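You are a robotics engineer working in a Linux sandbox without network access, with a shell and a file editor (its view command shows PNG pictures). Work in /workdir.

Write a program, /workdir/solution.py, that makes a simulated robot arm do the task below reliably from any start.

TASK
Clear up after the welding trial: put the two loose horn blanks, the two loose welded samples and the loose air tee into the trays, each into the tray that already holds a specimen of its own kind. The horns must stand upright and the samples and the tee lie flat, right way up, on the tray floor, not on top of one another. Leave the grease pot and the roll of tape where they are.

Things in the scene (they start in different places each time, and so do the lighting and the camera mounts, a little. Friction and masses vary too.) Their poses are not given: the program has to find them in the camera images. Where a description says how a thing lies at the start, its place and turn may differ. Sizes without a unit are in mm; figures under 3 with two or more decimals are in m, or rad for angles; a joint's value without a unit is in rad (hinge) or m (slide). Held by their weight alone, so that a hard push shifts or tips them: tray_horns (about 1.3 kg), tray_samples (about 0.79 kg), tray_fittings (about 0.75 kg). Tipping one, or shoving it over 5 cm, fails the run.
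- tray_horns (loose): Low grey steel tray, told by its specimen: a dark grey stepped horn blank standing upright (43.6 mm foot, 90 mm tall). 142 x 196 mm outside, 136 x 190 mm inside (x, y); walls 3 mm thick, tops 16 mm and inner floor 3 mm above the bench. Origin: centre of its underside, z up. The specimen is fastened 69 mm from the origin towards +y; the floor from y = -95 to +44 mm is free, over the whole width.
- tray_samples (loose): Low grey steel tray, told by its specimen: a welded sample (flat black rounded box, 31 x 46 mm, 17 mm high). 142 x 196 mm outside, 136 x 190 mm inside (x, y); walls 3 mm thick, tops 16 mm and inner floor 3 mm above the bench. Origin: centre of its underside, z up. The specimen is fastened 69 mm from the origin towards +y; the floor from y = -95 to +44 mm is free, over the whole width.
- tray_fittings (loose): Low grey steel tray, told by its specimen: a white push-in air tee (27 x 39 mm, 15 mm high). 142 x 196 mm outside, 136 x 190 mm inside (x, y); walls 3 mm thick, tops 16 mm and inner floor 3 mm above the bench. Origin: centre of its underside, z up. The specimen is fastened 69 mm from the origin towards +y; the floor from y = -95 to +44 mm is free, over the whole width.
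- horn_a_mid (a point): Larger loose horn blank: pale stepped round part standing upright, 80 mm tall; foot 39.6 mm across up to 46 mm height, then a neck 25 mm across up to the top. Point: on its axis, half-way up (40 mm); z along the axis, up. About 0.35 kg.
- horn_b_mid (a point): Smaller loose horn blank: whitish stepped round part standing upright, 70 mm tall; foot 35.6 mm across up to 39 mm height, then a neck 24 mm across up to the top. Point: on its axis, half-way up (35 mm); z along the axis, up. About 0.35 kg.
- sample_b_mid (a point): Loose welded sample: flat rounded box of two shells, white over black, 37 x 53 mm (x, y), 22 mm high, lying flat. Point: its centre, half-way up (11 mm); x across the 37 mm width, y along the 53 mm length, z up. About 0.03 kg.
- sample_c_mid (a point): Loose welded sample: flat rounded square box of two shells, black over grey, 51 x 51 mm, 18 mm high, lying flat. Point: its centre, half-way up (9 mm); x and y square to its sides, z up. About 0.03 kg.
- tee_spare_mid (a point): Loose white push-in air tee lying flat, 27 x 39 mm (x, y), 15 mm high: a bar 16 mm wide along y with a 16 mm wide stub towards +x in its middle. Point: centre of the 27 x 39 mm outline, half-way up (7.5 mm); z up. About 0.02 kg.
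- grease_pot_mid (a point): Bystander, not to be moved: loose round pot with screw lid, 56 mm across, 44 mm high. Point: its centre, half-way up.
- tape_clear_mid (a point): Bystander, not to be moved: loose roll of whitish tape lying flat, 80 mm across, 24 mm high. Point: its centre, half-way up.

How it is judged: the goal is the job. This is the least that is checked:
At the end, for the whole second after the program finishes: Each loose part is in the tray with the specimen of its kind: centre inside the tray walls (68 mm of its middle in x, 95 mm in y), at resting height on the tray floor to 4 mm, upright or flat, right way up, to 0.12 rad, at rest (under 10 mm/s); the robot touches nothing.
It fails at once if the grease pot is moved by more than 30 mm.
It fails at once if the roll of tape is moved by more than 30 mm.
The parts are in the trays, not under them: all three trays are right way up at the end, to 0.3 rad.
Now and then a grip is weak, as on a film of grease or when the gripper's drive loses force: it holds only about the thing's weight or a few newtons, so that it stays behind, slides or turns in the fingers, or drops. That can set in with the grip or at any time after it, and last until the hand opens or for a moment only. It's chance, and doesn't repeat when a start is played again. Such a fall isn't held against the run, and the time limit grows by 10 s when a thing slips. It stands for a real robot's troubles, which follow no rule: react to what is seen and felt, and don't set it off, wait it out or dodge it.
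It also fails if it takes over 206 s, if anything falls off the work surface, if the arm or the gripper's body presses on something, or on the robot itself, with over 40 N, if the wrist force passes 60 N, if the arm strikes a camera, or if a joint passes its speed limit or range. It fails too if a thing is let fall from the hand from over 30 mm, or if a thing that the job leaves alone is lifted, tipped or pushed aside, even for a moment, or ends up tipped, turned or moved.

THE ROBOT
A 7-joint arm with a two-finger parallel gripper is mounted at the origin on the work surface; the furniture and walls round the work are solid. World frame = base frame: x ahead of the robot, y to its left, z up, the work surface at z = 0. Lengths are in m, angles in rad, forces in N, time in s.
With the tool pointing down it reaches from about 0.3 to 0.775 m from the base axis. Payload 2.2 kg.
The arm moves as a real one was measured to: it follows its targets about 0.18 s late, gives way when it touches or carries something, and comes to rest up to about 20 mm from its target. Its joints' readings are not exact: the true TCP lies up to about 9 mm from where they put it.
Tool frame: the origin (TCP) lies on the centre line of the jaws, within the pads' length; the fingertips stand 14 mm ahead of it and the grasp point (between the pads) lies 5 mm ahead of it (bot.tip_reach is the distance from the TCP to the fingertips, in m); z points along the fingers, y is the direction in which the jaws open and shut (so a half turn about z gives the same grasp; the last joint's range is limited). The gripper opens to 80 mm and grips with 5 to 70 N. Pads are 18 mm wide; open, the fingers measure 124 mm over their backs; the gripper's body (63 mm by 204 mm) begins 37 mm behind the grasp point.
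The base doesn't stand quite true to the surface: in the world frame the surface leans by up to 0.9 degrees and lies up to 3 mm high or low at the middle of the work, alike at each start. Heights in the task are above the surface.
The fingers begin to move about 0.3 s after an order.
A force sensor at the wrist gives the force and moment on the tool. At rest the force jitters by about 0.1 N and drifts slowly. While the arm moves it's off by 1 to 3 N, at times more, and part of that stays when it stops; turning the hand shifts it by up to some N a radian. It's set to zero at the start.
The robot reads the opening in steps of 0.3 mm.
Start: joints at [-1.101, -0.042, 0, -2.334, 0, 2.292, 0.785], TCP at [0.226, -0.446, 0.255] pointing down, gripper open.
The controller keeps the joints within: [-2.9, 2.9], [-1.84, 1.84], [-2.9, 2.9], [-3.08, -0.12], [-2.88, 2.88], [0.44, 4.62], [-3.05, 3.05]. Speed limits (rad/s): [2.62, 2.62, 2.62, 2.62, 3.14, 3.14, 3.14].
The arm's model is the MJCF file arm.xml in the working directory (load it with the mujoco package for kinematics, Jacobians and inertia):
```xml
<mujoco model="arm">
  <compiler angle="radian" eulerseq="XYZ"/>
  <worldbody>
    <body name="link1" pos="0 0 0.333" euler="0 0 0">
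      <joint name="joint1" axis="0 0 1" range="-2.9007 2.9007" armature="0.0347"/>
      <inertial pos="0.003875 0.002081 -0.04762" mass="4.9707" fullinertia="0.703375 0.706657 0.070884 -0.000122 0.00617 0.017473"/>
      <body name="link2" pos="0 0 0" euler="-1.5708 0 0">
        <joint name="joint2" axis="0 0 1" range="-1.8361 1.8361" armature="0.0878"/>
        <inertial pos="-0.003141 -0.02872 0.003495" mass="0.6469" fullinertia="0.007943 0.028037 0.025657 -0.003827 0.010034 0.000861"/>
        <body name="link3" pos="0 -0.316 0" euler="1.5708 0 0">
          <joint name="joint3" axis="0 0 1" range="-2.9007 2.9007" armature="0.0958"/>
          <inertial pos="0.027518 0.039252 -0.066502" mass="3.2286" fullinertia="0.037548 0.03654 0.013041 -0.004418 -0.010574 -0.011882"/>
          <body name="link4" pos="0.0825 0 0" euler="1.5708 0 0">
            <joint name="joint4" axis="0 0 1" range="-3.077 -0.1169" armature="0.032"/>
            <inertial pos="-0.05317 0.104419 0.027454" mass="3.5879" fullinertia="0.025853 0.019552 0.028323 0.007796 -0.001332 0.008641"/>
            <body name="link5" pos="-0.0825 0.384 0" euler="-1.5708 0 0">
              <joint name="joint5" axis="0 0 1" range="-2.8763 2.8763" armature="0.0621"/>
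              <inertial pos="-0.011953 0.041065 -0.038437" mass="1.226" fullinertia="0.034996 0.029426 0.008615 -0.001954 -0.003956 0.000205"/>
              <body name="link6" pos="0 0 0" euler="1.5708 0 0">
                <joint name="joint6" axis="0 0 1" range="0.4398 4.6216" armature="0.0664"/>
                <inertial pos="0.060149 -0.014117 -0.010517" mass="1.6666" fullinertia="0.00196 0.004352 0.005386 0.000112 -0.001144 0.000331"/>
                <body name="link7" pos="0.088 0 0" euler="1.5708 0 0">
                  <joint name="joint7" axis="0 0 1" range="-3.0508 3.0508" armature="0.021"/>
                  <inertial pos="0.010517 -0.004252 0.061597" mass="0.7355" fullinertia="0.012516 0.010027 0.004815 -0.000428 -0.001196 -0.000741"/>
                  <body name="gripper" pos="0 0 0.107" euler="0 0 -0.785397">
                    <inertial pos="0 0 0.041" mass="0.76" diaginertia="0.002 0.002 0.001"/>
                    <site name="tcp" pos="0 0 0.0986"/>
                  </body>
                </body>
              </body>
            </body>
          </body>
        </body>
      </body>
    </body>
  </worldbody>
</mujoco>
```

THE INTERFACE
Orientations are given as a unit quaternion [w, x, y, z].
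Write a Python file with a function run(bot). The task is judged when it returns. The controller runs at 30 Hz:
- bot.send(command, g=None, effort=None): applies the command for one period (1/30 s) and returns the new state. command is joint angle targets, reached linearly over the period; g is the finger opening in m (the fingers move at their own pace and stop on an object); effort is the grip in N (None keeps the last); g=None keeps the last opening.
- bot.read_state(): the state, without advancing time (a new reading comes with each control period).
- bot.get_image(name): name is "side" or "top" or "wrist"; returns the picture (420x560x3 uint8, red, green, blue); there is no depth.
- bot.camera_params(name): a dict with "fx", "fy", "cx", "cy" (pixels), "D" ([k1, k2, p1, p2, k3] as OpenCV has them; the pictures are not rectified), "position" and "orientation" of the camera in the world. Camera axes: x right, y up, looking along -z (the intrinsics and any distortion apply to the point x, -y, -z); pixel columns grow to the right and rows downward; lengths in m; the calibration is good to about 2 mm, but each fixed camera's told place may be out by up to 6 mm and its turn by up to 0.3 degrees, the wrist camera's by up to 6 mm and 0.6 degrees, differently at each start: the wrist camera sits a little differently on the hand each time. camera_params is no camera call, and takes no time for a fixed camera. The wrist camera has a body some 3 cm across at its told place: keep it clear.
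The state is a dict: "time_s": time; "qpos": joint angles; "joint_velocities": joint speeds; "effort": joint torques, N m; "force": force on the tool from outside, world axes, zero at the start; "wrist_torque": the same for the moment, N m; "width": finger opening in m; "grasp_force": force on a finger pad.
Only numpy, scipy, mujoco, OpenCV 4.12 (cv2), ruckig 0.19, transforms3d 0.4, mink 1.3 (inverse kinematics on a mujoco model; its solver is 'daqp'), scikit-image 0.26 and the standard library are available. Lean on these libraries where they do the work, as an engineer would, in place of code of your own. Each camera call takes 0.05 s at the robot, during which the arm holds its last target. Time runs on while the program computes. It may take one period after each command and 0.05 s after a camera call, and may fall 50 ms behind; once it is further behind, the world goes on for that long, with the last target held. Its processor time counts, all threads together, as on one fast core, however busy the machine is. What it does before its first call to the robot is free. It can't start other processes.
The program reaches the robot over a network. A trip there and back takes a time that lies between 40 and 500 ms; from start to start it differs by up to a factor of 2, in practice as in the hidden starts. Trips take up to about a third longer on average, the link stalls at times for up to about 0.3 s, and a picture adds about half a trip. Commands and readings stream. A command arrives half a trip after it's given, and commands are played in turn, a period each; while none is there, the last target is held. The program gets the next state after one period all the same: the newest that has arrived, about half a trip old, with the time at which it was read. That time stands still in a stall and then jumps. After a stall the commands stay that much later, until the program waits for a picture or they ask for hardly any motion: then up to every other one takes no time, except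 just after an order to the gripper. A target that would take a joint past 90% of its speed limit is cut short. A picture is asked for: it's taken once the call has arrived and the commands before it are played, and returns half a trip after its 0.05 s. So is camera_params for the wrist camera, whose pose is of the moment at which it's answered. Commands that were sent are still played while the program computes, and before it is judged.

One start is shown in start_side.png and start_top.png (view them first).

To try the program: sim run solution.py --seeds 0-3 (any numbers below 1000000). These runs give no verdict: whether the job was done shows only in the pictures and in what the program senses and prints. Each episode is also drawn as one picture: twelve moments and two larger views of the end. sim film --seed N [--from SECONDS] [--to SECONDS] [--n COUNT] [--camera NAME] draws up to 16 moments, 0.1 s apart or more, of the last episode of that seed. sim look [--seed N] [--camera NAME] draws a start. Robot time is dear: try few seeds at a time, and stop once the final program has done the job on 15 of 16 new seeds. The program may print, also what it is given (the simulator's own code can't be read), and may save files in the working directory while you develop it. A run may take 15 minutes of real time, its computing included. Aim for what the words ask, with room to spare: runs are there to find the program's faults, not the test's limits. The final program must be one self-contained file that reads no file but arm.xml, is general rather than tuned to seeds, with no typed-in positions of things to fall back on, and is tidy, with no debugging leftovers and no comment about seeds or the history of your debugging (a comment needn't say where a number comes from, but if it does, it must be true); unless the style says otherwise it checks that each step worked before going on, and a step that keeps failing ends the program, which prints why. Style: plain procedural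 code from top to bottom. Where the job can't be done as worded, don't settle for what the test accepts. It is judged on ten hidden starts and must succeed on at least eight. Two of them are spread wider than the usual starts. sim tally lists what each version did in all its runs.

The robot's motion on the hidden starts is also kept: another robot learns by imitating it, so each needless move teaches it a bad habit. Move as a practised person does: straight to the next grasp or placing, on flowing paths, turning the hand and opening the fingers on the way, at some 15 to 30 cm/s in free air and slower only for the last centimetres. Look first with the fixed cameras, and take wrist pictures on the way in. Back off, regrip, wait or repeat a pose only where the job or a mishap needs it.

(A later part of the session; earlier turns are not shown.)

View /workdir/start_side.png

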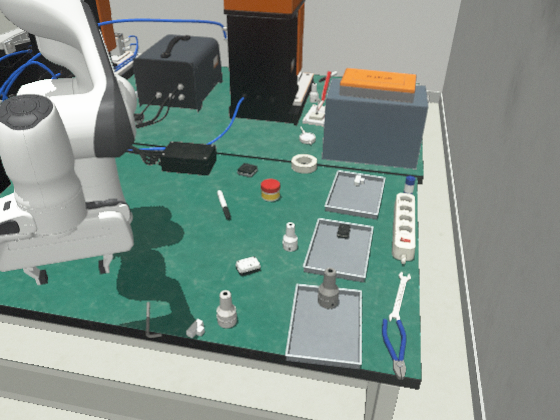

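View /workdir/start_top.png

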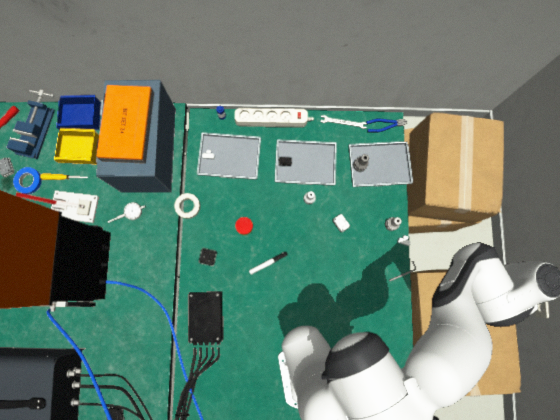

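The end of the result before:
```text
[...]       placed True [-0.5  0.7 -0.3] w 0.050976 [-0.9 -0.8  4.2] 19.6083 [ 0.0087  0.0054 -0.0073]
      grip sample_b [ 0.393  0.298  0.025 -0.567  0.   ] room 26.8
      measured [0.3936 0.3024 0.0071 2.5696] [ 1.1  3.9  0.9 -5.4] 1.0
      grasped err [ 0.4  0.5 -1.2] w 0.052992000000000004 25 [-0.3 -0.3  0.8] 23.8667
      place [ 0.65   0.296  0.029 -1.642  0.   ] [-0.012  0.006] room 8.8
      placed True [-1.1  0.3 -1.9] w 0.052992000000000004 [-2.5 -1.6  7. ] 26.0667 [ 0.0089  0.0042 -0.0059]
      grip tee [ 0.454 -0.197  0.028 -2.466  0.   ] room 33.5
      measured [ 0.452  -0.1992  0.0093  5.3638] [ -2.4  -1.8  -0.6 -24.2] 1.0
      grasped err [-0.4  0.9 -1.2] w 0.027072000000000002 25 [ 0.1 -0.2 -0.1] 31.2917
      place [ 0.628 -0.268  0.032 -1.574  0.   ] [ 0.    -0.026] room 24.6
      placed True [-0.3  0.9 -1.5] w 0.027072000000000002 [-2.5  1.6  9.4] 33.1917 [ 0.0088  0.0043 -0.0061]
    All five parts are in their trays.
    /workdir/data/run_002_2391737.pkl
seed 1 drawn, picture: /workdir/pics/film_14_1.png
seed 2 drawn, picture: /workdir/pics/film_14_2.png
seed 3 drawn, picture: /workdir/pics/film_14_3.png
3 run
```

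```bash
cd /workdir; python dev/show.py 3 >/dev/null; python -c "
import cv2,numpy as np
cv2.imwrite('dev/m2.png',np.vstack([cv2.imread(f'pics/film_14_{i}.png')[675:] for i in (1,2,3)]))"
```

View /workdir/dev/m.png

View /workdir/dev/m2.png

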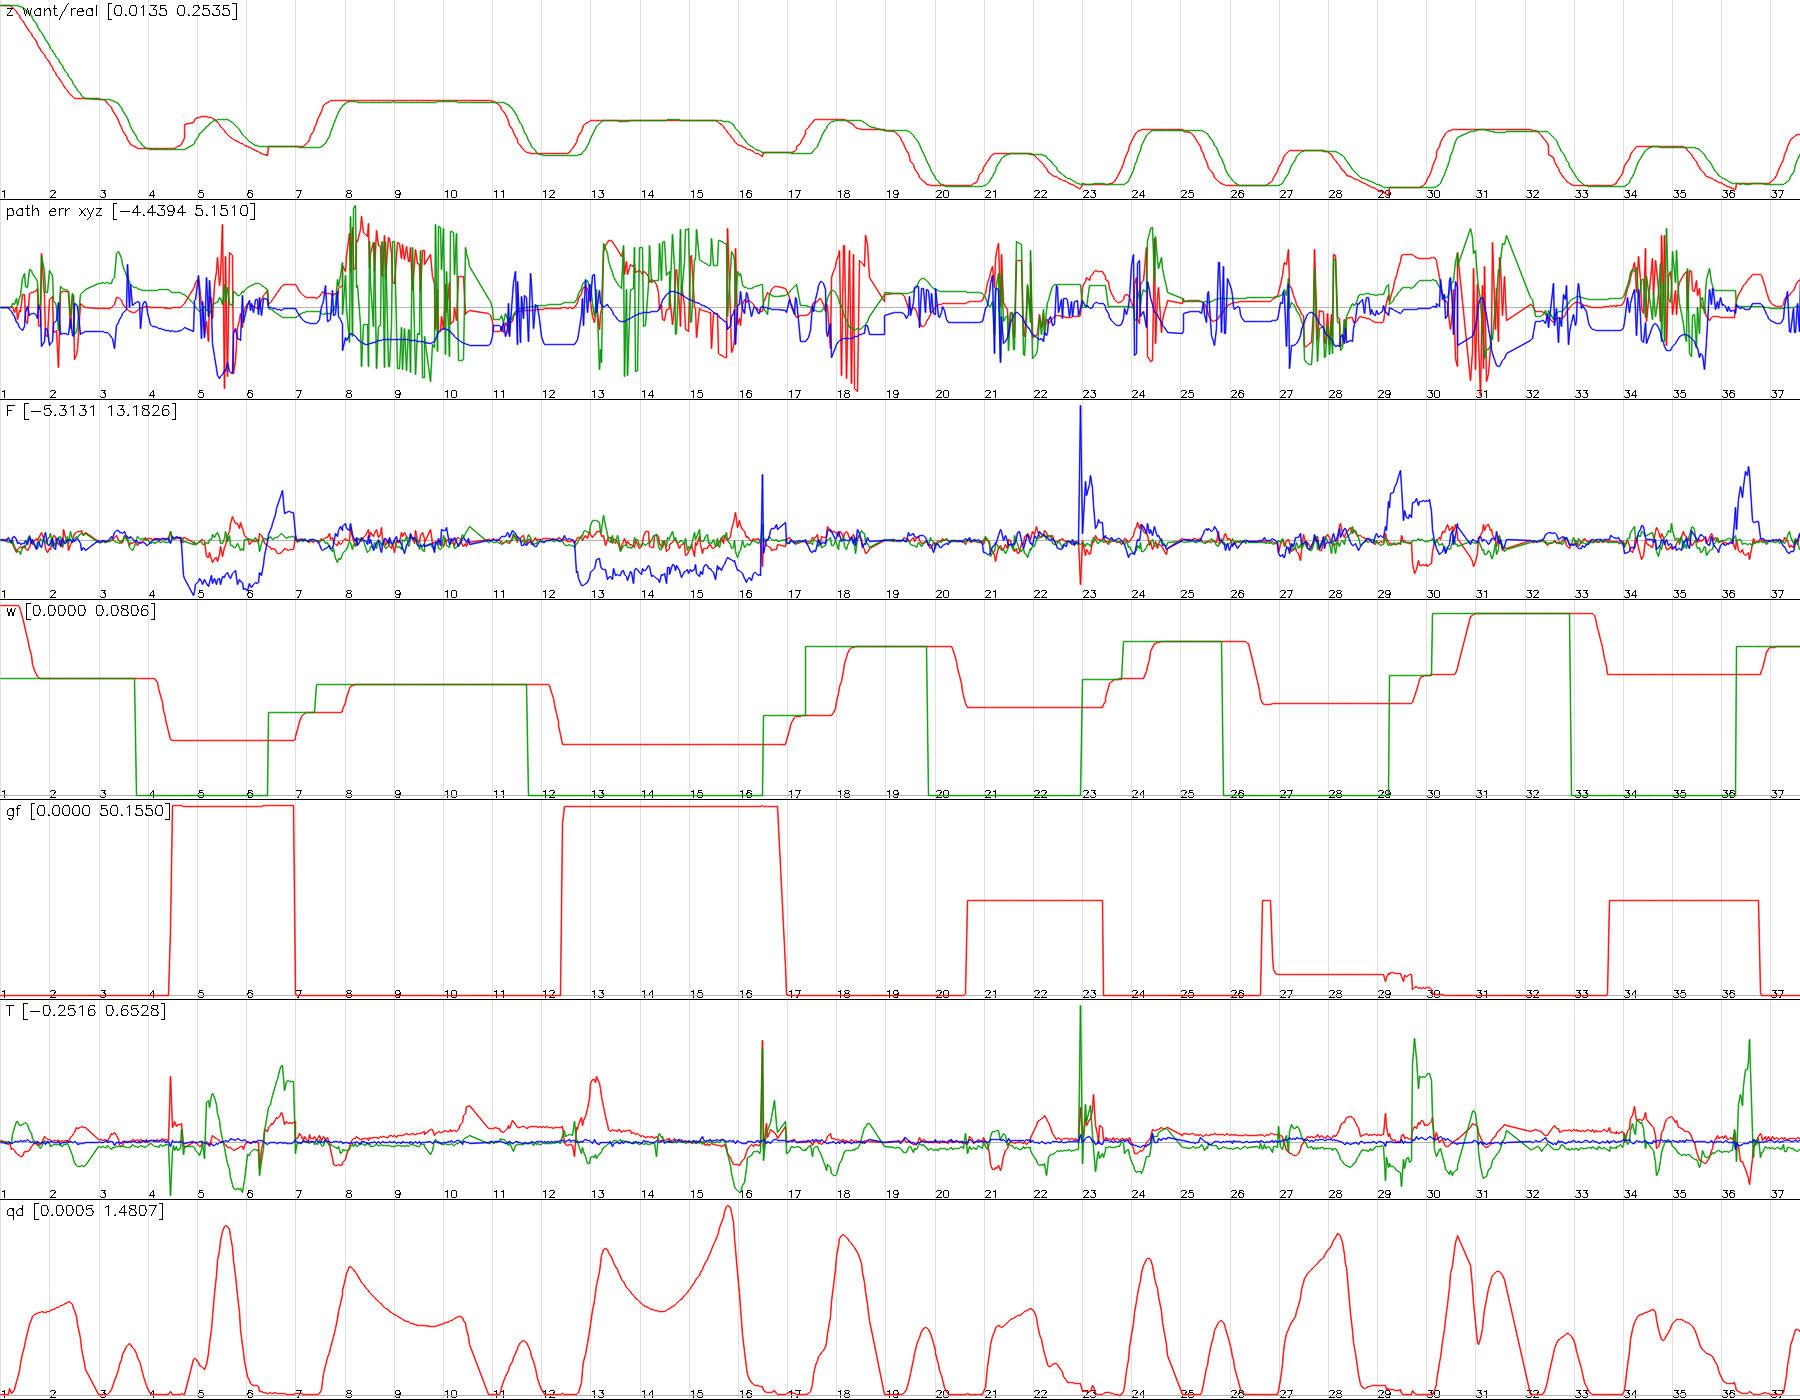

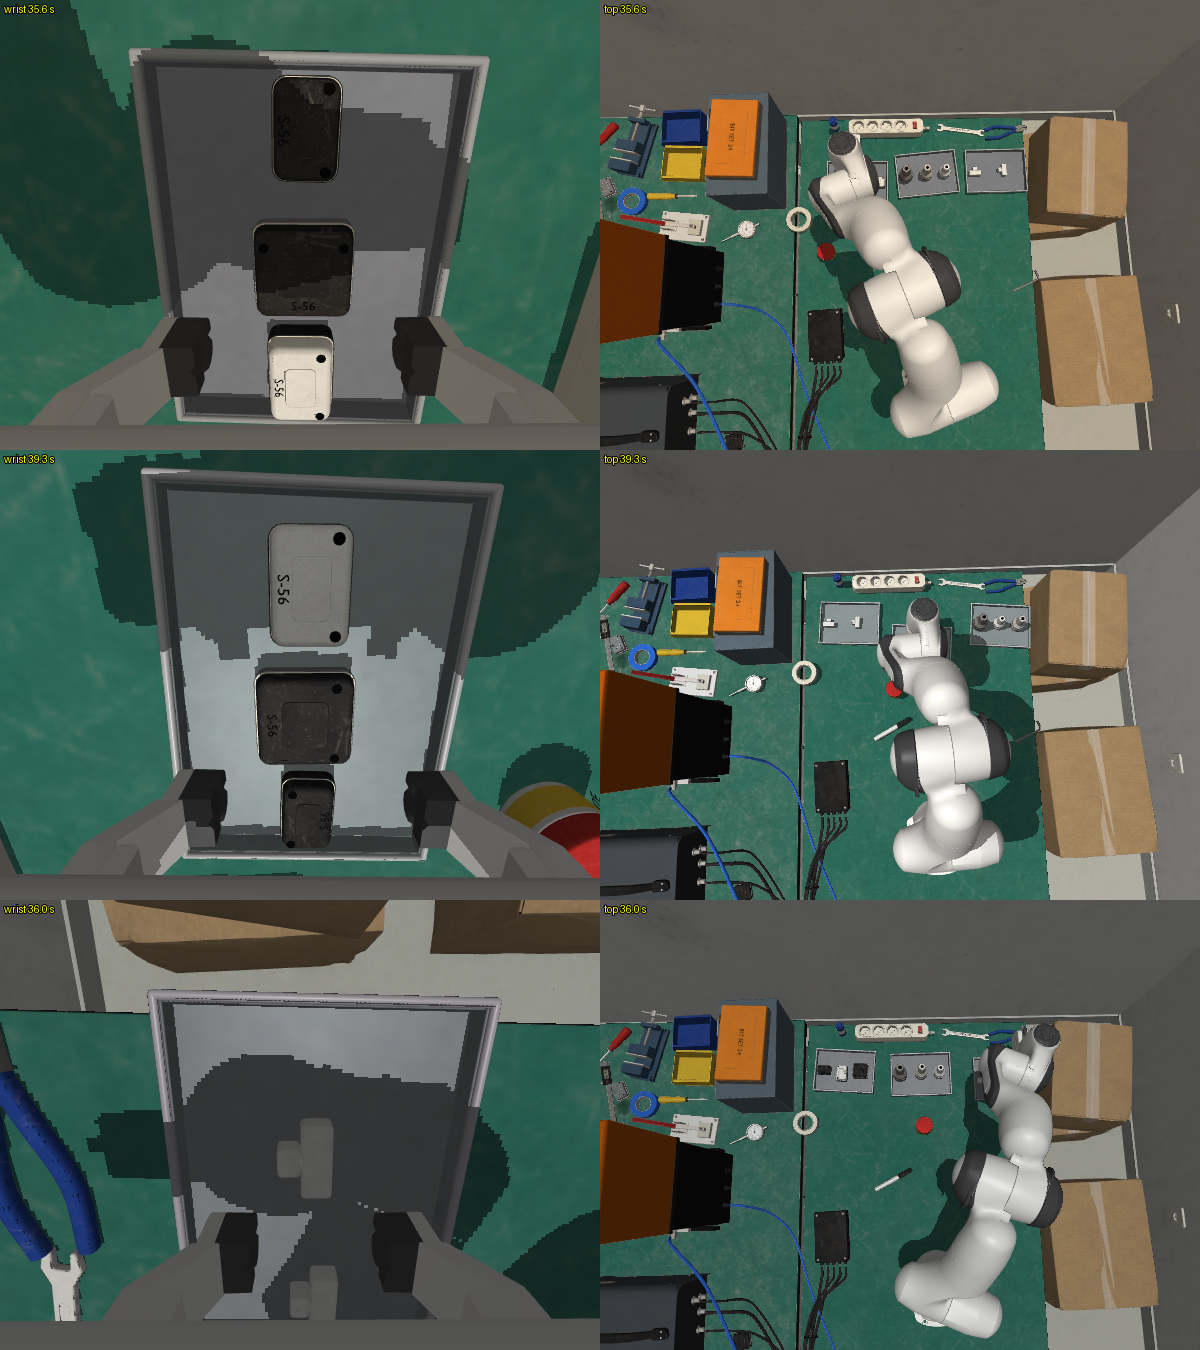

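```bash
cd /workdir; cat > dev/ed.py <<'E'
s=open('/workdir/solution.py').read()
def rep(a,b):
    global s
    assert s.count(a)==1,a; s=s.replace(a,b)
def between(a,b,new):
    global s
    i=s.index(a); j=s.index(b,i) if b else len(s); s=s[:i]+new+s[j:]
def save(): open('/workdir/solution.py','w').write(s)
E
cat > dev/sum.py <<'E'
import sys; sys.path[:0]=['.','dev']
from show import *
for k in sys.argv[1:]:
    S=load(k)['steps']; ev=[]; prev=False
    for i,s in enumerate(S):
        weak=i>40 and all(x[3]==0 for x in S[i-36:i+1]) and s[2]['grasp_force']<20
        if weak and not prev: ev.append((round(s[2]['time_s'],1),round(s[2]['grasp_force'],1),round(s[2]['width'],4)))
        prev=weak
    print(k,ev)
E
PYTHONPATH=dev python - <<'E'
from ed import *
rep("guess, 24 * MM, 1.5 * MM, yaws","guess, 30 * MM, 1.5 * MM, yaws")
rep("""    ease_off(arm)
    open_fingers(arm, min""","""    firm = arm.state["grasp_force"] > 0.5 * arm.effort
    ease_off(arm)
    open_fingers(arm, min""")
rep("    note_height(scene, position[:2], position[2] - gripped_at - TRAY_FLOOR, 2 * MM)","    if firm:\n        note_height(scene, position[:2], position[2] - gripped_at - TRAY_FLOOR, 2 * MM)")
rep("""        options.append((cost + (np.hypot(*level[:, :2].T).max() > REACH), level, need))""","""        strays = np.hypot(*level[:, :2].T).max() > REACH or level[:, 1].min() < min(start[1], goal[1], RIGHT_LIMIT) - MM
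        options.append((cost + strays, level, need))""")
rep("""# tall equipment stands beyond its left end.
""","""# tall equipment stands beyond its left end. No detour is made near the open right edge.
RIGHT_LIMIT = -0.25
""")
save()
E
python dev/wrap.py && sim run dev/logged.py --seeds 4-11 > dev/out.txt; grep -v -e '  grip' -e '  place \[' dev/out.txt | cut -c1-140; python dev/sum.py 4 5 6 7 8 9 10 11
```

```text
seed 4: ran (41.52 s, 0.41 s of it while the program computed)
  peaks (forces smoothed over 0.04 s; joint_speed as a share of its limit): {'wrist_N': 9.66, 'joint_speed': 0.52}
  printed:
      measured [ 0.4686 -0.1659  0.0094  0.    ] [12.4 -7.9  9.4  0. ] 1.0
      grasped err [ 0.6  0.5 -1.2] w 0.021024 50 [0.  0.3 0.3] 5.1167
      placed True [ 1.1  0.6 -0.3] w 0.021024 [0.2 0.  1.1] 7.2833 [ 0.0085 -0.0006 -0.0032]
      measured [0.4111 0.2631 0.0059 0.    ] [ 1.6  8.4 -1.5  0. ] 0.98
      grasped err [-0.   0.4 -1.2] w 0.023904 37 [ 0.8  0.4 -0.3] 12.825
      placed True [ 0.4  0.6 -3.8] w 0.023328 [-0.7  0.6  1. ] 16.75 [ 0.0079  0.0005 -0.0069]
      measured [ 0.5028 -0.2447  0.0082  1.1694] [ -1.   -3.2  -1.  -18.6] 1.0
      grasped err [ 0.6  0.7 -1.1] w 0.027072000000000002 25 [ 0.3 -0.2 -0.1] 21.0667
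      placed True [0.9 1.5 1.6] w 0.027072000000000002 [ 0.4 -0.2  3.4] 24.0417 [ 0.0074 -0.0025 -0.0062]
      measured [0.3105 0.3383 0.0046 1.3468] [ -3.    7.   -1.5 -15.1] 1.0
      grasped err [ 0.6  0.7 -1.1] w 0.037152 25 [ 0.2 -0.3  0. ] 28.525
      placed True [-0.4  0.7 -3.2] w 0.037152 [-8.   0.5 22.5] 31.5833 [ 0.0076  0.0026 -0.0041]
      measured [ 0.4056 -0.2271  0.0051  0.8043] [ -0.1  -4.9  -3.  -20.7] 1.0
      grasped err [-0.   0.9 -0.7] w 0.050976 25 [0.2 0.6 0.2] 35.8167
      placed True [-0.6  0.9 -0.9] w 0.050976 [-8.3  1.  30.6] 38.4167 [ 0.0073  0.0031 -0.0036]
    All five parts are in their trays.
    /workdir/data/run_007_2397119.pkl
seed 5: ran (35.66 s, 0.42 s of it while the program computed)
  peaks (forces smoothed over 0.04 s; joint_speed as a share of its limit): {'wrist_N': 6.87, 'joint_speed': 0.44}
  printed:
      measured [0.4954 0.1151 0.0068 0.    ] [ 8.4 -1.   6.8  0. ] 0.97
      grasped err [-0.5  0.7 -1.3] w 0.0216 47 [-0.8 -0.2  0.6] 5.7167
      placed True [-0.2  1.2 -1.4] w 0.021312 [-0.4 -0.5  0.2] 7.6583 [ 0.0064 -0.0001  0.0016]
      measured [0.382  0.2391 0.0037 0.    ] [-1.1  3.8 -3.   0. ] 0.97
      grasped err [-0.2  0.2 -1.1] w 0.02304 49 [-0.9 -0.5  1.9] 11.4833
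      placed True [-1.2  0.3 -2.1] w 0.022752 [-5.5 -1.1 12.8] 13.3167 [ 0.0064  0.0079 -0.0034]
      measured [ 0.489  -0.0165  0.0046  0.8433] [  0.7  -4.   -1.9 -18.7] 1.0
      grasped err [ 0.4  0.8 -0.8] w 0.050976 25 [-0.  -0.1  0.1] 17.775
      placed True [-0.3  1.2 -1.2] w 0.050976 [-6.8  2.5 18.3] 20.0417 [ 0.0061  0.0066 -0.0033]
      measured [ 0.4799 -0.1744  0.0075  0.5934] [ -1.8  -4.    1.3 -18.6] 1.0
      grasped err [ 0.4  0.7 -0.9] w 0.027072000000000002 25 [-0.1 -0.2  0.2] 23.9
      placed True [ 0.4  1.2 -1. ] w 0.027072000000000002 [-1.4 -0.1  6.1] 25.9583 [ 0.0062  0.005  -0.0037]
      measured [ 0.3862 -0.2581  0.0064  1.6312] [ -1.2  -2.9  -0.2 -18.8] 1.0
      grasped err [ 0.2  0.6 -0.6] w 0.052992000000000004 25 [-0.3  0.2  1.9] 30.4083
      placed True [ 0.3  1.1 -1.4] w 0.052992000000000004 [-2.  -0.1  6.6] 32.8 [ 0.0062  0.0049 -0.0036]
    All five parts are in their trays.
    /workdir/data/run_004_2142744.pkl
seed 6: ran (41.37 s, 0.42 s of it while the program computed)
  peaks (forces smoothed over 0.04 s; joint_speed as a share of its limit): {'wrist_N': 9.21, 'joint_speed': 0.5}
  printed:
      measured [ 0.3632 -0.2821  0.0074  0.    ] [ 1.3 -1.9  7.4  0. ] 1.0
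      grasped err [ 0.4  1.2 -0.3] w 0.022752 50 [ 0.1 -0.2  0.5] 4.6417
      placed True [-0.3  1.5  2.2] w 0.022464 [-0.7 -0.2 -0.6] 8.3167 [ 0.0059 -0.0018 -0.0037]
      measured [ 0.4389 -0.07    0.0086  0.    ] [2.6 0.7 1.5 0. ] 1.0
      grasped err [ 0.3 -1.2 -0.4] w 0.0216 43 [-0.8 -0.4  1.3] 13.2333
      placed True [0.7 0.7 0.6] w 0.021024 [-0.4 -0.5  1.7] 16.6583 [ 0.0076 -0.0019  0.0003]
      measured [ 0.5301  0.2486  0.0072 -0.1556] [  2.    2.2  -0.7 -18.6] 1.0
      grasped err [ 0.3  0.6 -1.9] w 0.052992000000000004 25 [-0.5  0.1  0. ] 21.4833
      placed True [ 1.1  0.3 -0.3] w 0.052992000000000004 [-0.3 -0.1  4. ] 24.9167 [ 0.0077 -0.001   0.0006]
      measured [ 0.4453 -0.2615  0.0052  0.6908] [ -2.3  -0.4  -2.8 -22.2] 1.0
      grasped err [ 0.3  0.5 -0.9] w 0.050976 25 [-0.3 -0.1 -0.3] 29.0417
      placed True [-0.3  1.5 -0.6] w 0.050976 [-1.8 -0.4  5.7] 31.175 [ 0.0077  0.0023 -0.001 ]
      measured [0.4421 0.1065 0.0071 2.5794] [  0.9   1.9  -0.4 -20.6] 1.0
      grasped err [ 0.4  0.5 -0.7] w 0.038592 25 [-0.4  0.1  0.1] 36.075
      placed True [ 0.5  0.6 -0.8] w 0.038592 [-3.9  0.5 13.6] 38.225 [ 0.0077  0.0029 -0.0014]
    All five parts are in their trays.
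    /workdir/data/run_006_2220587.pkl
seed 7: ran (42.03 s, 0.41 s of it while the program computed)
  peaks (forces smoothed over 0.04 s; joint_speed as a share of its limit): {'wrist_N': 8.33, 'joint_speed': 0.48}
  printed:
      measured [ 0.4105 -0.2462  0.0082  0.    ] [ 2.  -4.6  8.2  0. ] 1.0
      grasped err [ 0.1  0.7 -0.4] w 0.02304 50 [-0.   0.1  1. ] 4.7167
      placed True [-0.3  1.4  1.8] w 0.02304 [-3.6 -3.  10.9] 8.05 [ 0.0069 -0.0014 -0.0038]
      measured [ 0.405  -0.1702  0.0095  0.    ] [ 1.5 -0.2  1.5  0. ] 1.0
      grasped err [-0.1 -0.1 -0.2] w 0.021024 50 [-0.8 -0.3  0.4] 13.3917
      placed True [-0.2  0.5  1.2] w 0.021024 [-0.9 -0.6  0.4] 16.9667 [ 0.0083 -0.0021 -0.001 ]
      measured [0.3873 0.2256 0.0086 2.1438] [  2.6   4.6  -0.3 -43.2] 1.0
      grasped err [ 0.3  0.4 -1. ] w 0.038592 25 [-0.1  0.1  0. ] 21.3583
      placed True [-0.3  0.9  0.4] w 0.038592 [-3.7  1.1 10.2] 24.6583 [ 0.0086 -0.0012 -0.0001]
      measured [ 0.4811 -0.1304  0.0051 -0.0555] [ -1.1   1.8  -3.8 -30.5] 1.0
      grasped err [-0.1  0.6 -1. ] w 0.037152 25 [-0.2  0.1 -0. ] 28.8333
      placed True [ 0.6  1.  -1.1] w 0.037152 [-1.1 -0.1  4.5] 30.875 [ 0.0086  0.0011 -0.0008]
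      measured [0.3161 0.3591 0.0054 0.1307] [  1.    6.4  -2.6 -31.3] 1.0
      grasped err [ 0.7  0.8 -1. ] w 0.050976 25 [-0.6 -0.2  0.9] 35.9917
      placed True [ 0.2  0.6 -1.4] w 0.050976 [-3.1  0.6  9.1] 39.1 [ 0.0085  0.0021 -0.0015]
    All five parts are in their trays.
    /workdir/data/run_005_2388424.pkl
seed 8: ran (39.94 s, 0.4 s of it while the program computed)
  peaks (forces smoothed over 0.04 s; joint_speed as a share of its limit): {'wrist_N': 9.09, 'joint_speed': 0.43}
  printed:
      measured [ 0.5038 -0.1846  0.0092  0.    ] [ 7.  -2.9  9.2  0. ] 1.0
      grasped err [ 0.2  1.  -0.9] w 0.02304 32 [ 0.4 -0.3 -0.8] 5.1833
      placed True [ 0.1  0.9 -0.4] w 0.022464 [-6.2  2.9 20.6] 7.025 [ 0.0083  0.0001 -0.0034]
      measured [0.5278 0.1073 0.009  0.    ] [1.4 2.5 1.1 0. ] 1.0
      grasped err [ 0.5  0.7 -1.7] w 0.021312 50 [ 0.5 -0.3 -1.4] 12.0583
      placed True [-0.2  0.9 -1.2] w 0.021024 [-1.1  0.6 -0.5] 14.8583 [ 0.0089  0.0012 -0.0013]
      measured [ 0.4956 -0.0982  0.0078  2.018 ] [ -0.8   0.9  -1.3 -32. ] 1.0
      grasped err [ 0.2  0.7 -1.2] w 0.038592 25 [-0.   0.1 -0.1] 19.0417
      placed True [-0.4  1.1 -1.3] w 0.038592 [-3.9 -1.1 11.8] 21.1667 [ 0.0087  0.0033 -0.0014]
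      measured [0.4521 0.1571 0.0044 0.5152] [-1.9  4.3 -3.9 -9.8] 1.0
      grasped err [ 0.2  0.4 -1.1] w 0.037152 25 [-0.   0.2  0.1] 25.525
      placed True [-1.   0.8 -1.2] w 0.037152 [-1.8 -0.6  5.6] 27.8083 [ 0.0082  0.0051 -0.0032]
      measured [ 0.4233 -0.2832  0.0067  1.0246] [ -2.4  -2.7  -2.1 -37.4] 1.0
      grasped err [-0.1  1.1 -1. ] w 0.050976 25 [-0.3  0.8 -0.2] 33.3833
      placed True [-1.1  0.6 -1. ] w 0.050976 [-4.3 -1.7 15.5] 37.0583 [ 0.0081  0.0057 -0.0031]
    All five parts are in their trays.
    /workdir/data/run_008_2131072.pkl
seed 9: ran (42.47 s, 0.4 s of it while the program computed)
  peaks (forces smoothed over 0.04 s; joint_speed as a share of its limit): {'wrist_N': 7.85, 'joint_speed': 0.56}
  printed:
      measured [ 0.5434 -0.0178  0.0079  0.    ] [-3.7 -6.4  7.9  0. ] 1.0
      grasped err [-0.2  0.7 -1.4] w 0.0216 49 [ 0.6  0.1 -0.4] 5.35
      placed True [ 0.1  1.5 -1.1] w 0.021312 [-0.7 -0.5  0.7] 7.7833 [ 0.0076  0.0007 -0.0003]
      measured [0.4311 0.2219 0.0042 0.    ] [ 0.9  3.1 -3.4  0. ] 0.98
      grasped err [-0.2  0.2 -1.2] w 0.023328 50 [ 0.1 -0.2 -1. ] 11.8333
      placed False [-185.8  -23.6   40.2] w 0.000576 [-1.3 -0.   0.7] 12.675 [ 0.0069  0.0091 -0.0056]
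    horn_a may not be in its place; looking again
      measured [ 4.3940e-01  2.2030e-01  5.3000e-03 -6.2657e+00] [-11.9  -6.7   0.2   0. ] 0.97
      grasped err [-0.7  1.  -1.4] w 0.02304 50 [-0.1 -0.5  0.2] 15.4333
      placed True [ 0.2  1.  -2.6] w 0.022752 [-0.8 -0.5  1.2] 17.6417 [ 0.0069  0.0091 -0.0056]
      measured [0.314  0.3512 0.0072 2.708 ] [  1.4   4.1   4.1 -17. ] 1.0
      grasped err [ 0.3  0.7 -1.2] w 0.03888 25 [-0.2  0.2 -0.2] 22.3167
      placed True [ 1.4  0.3 -2.3] w 0.03888 [-0.9  0.7  3.6] 26.425 [ 0.0069  0.0016 -0.0033]
      measured [ 0.4584 -0.2646  0.0056  0.823 ] [ -3.2  -1.6  -1.5 -76.9] 1.0
      grasped err [ 0.4  0.7 -1. ] w 0.036864 25 [ 0.1  0.1 -0. ] 30.5
      placed True [ 0.9  1.2 -1.5] w 0.036864 [-1.8  0.2  6.1] 32.9333 [ 0.0064  0.0024 -0.001 ]
      measured [ 0.4143 -0.1171  0.0041  0.0268] [ 0.1 -2.1 -2.2  1.8] 1.0
      grasped err [1.3 0.5 0.1] w 0.050976 25 [-0.3  0.4  0.2] 37.1667
      placed True [0.5 1.3 0.4] w 0.050976 [-1.1 -0.7  4.5] 39.6583 [ 0.0063  0.0027 -0.0006]
    All five parts are in their trays.
    /workdir/data/run_011_2118627.pkl
seed 10: ran (40.62 s, 0.42 s of it while the program computed)
  peaks (forces smoothed over 0.04 s; joint_speed as a share of its limit): {'wrist_N': 10.05, 'joint_speed': 0.47}
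  printed:
      measured [ 0.4365 -0.1833  0.0096  0.    ] [ 9.1 -5.4  9.6  0. ] 1.0
      grasped err [ 0.6  2.  -0.4] w 0.0216 36 [-0.3 -0.1 -0.4] 4.7583
      placed True [-1.1  1.5  1.4] w 0.021024 [-4.  -3.1 13.4] 8.1667 [ 0.0086 -0.0012 -0.0035]
      measured [ 0.4646 -0.0841  0.0089  0.    ] [ 1.   1.2 -0.4  0. ] 1.0
      grasped err [-0.2 -0.8 -0.5] w 0.02304 50 [-0.4 -0.4  0.3] 13.1167
      placed True [-1.3  1.   0.6] w 0.02304 [-3.3 -2.8  8.7] 16.225 [ 0.0091  0.0003 -0.0008]
      measured [0.4718 0.0417 0.0078 2.746 ] [ -1.7   1.2  -1.5 -17. ] 1.0
      grasped err [-0.2 -0.3 -1.2] w 0.027072000000000002 25 [-0.   0.1  0. ] 20.6833
      placed True [-0.3  1.1 -0.2] w 0.027072000000000002 [-0.9  1.   3.3] 23.15 [ 0.0091  0.0025 -0.0005]
      measured [ 0.4949 -0.2742  0.0058  0.8151] [-1.4  0.6 -3.8 -9.9] 1.0
      grasped err [-0.   1.1 -1.5] w 0.050976 25 [-0.2  0.4  1.7] 26.8917
      placed True [ 0.3  2.7 -2.4] w 0.050976 [-1.   0.2  4.5] 29.5917 [ 0.009   0.0044 -0.0009]
      measured [0.3229 0.31   0.0048 1.6413] [ -2.3   6.2  -3.4 -20.7] 1.0
      grasped err [ 0.8  0.9 -0.7] w 0.037152 25 [ 0.1 -0.5  0.2] 34.7667
      placed True [ 0.3  0.6 -2.6] w 0.036864 [-1.2  0.3  6.5] 37.7833 [ 0.0087  0.0063 -0.0022]
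    All five parts are in their trays.
    /workdir/data/run_009_2269040.pkl
seed 11: ran (43.72 s, 0.42 s of it while the program computed)
  peaks (forces smoothed over 0.04 s; joint_speed as a share of its limit): {'wrist_N': 8.92, 'joint_speed': 0.44}
  printed:
      measured [ 0.3602 -0.3165  0.0099  0.    ] [11.4 -4.7  9.9  0. ] 1.0
      grasped err [ 0.5  0.3 -0.1] w 0.02304 26 [-1.5 -0.8  1.4] 4.425
      placed True [-0.1  1.7  1.3] w 0.022464 [-1.8  0.6 -0.1] 6.625 [ 0.0076 -0.0024 -0.0054]
      measured [0.4468 0.245  0.0073 0.    ] [4.8 5.2 0.6 0. ] 1.0
      grasped err [-0.1  0.4 -1.3] w 0.021024 50 [ 0.6  0.2 -1.1] 12.0583
      placed True [-0.6  1.2 -2.5] w 0.021024 [-3.9  2.4 10.1] 15.625 [ 0.0084  0.     -0.0045]
      measured [ 0.4891 -0.1296  0.0058  2.6262] [ -1.8   1.1  -3.  -10.8] 1.0
      grasped err [-0.1  1.3 -1.4] w 0.037152 25 [-0.6  0.2  1.3] 19.9833
      placed False [-105.  -321.5   36.6] w 0.001152 [-0.9 -0.5  0.9] 20.8 [ 0.008  -0.0018 -0.0042]
    sample_b may not be in its place; looking again
      measured [ 0.4876 -0.1288  0.0065 -3.6405] [-13.9 -35.4  -1.9 -90.5] 1.0
      grasped err [-0.2  0.9 -1.2] w 0.037152 25 [-0.3  0.2  0.3] 23.625
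      placed True [-0.2  1.   0.6] w 0.037152 [-1.1 -1.   4.5] 26.3333 [ 0.008  -0.0018 -0.0042]
      measured [0.3509 0.3607 0.0066 0.7276] [  2.8   7.   -0.6 -10.4] 1.0
      grasped err [ 0.8  0.9 -1.2] w 0.050976 25 [0.3 0.1 0.4] 31.2917
      placed True [ 1.1  1.  -0.8] w 0.050976 [-1.3  0.1  6.1] 33.9833 [ 0.0082 -0.0001 -0.0034]
      measured [ 0.4321 -0.0388  0.0082  4.5236] [  1.    0.8  -0.2 -39.5] 1.0
      grasped err [ 0.5 -0.5 -0.3] w 0.03888 24 [0.1 0.4 0.8] 38.8333
      placed True [0.2 1.  0.1] w 0.038592 [-6.  -0.  12.4] 40.7667 [ 0.0083  0.0002 -0.0032]
    All five parts are in their trays.
    /workdir/data/run_010_2150557.pkl
seed 4 drawn, picture: /workdir/pics/film_22_4.png
seed 5 drawn, picture: /workdir/pics/film_22_5.png
seed 6 drawn, picture: /workdir/pics/film_22_6.png
seed 7 drawn, picture: /workdir/pics/film_22_7.png
seed 8 drawn, picture: /workdir/pics/film_22_8.png
seed 9 drawn, picture: /workdir/pics/film_22_9.png
seed 10 drawn, picture: /workdir/pics/film_22_10.png
seed 11 drawn, picture: /workdir/pics/film_22_11.png
8 run
4 []
5 []
6 []
7 []
8 []
9 []
10 [(20.3, 0.8, 0.0372)]
11 [(12.5, 0.0, 0.0158)]
```

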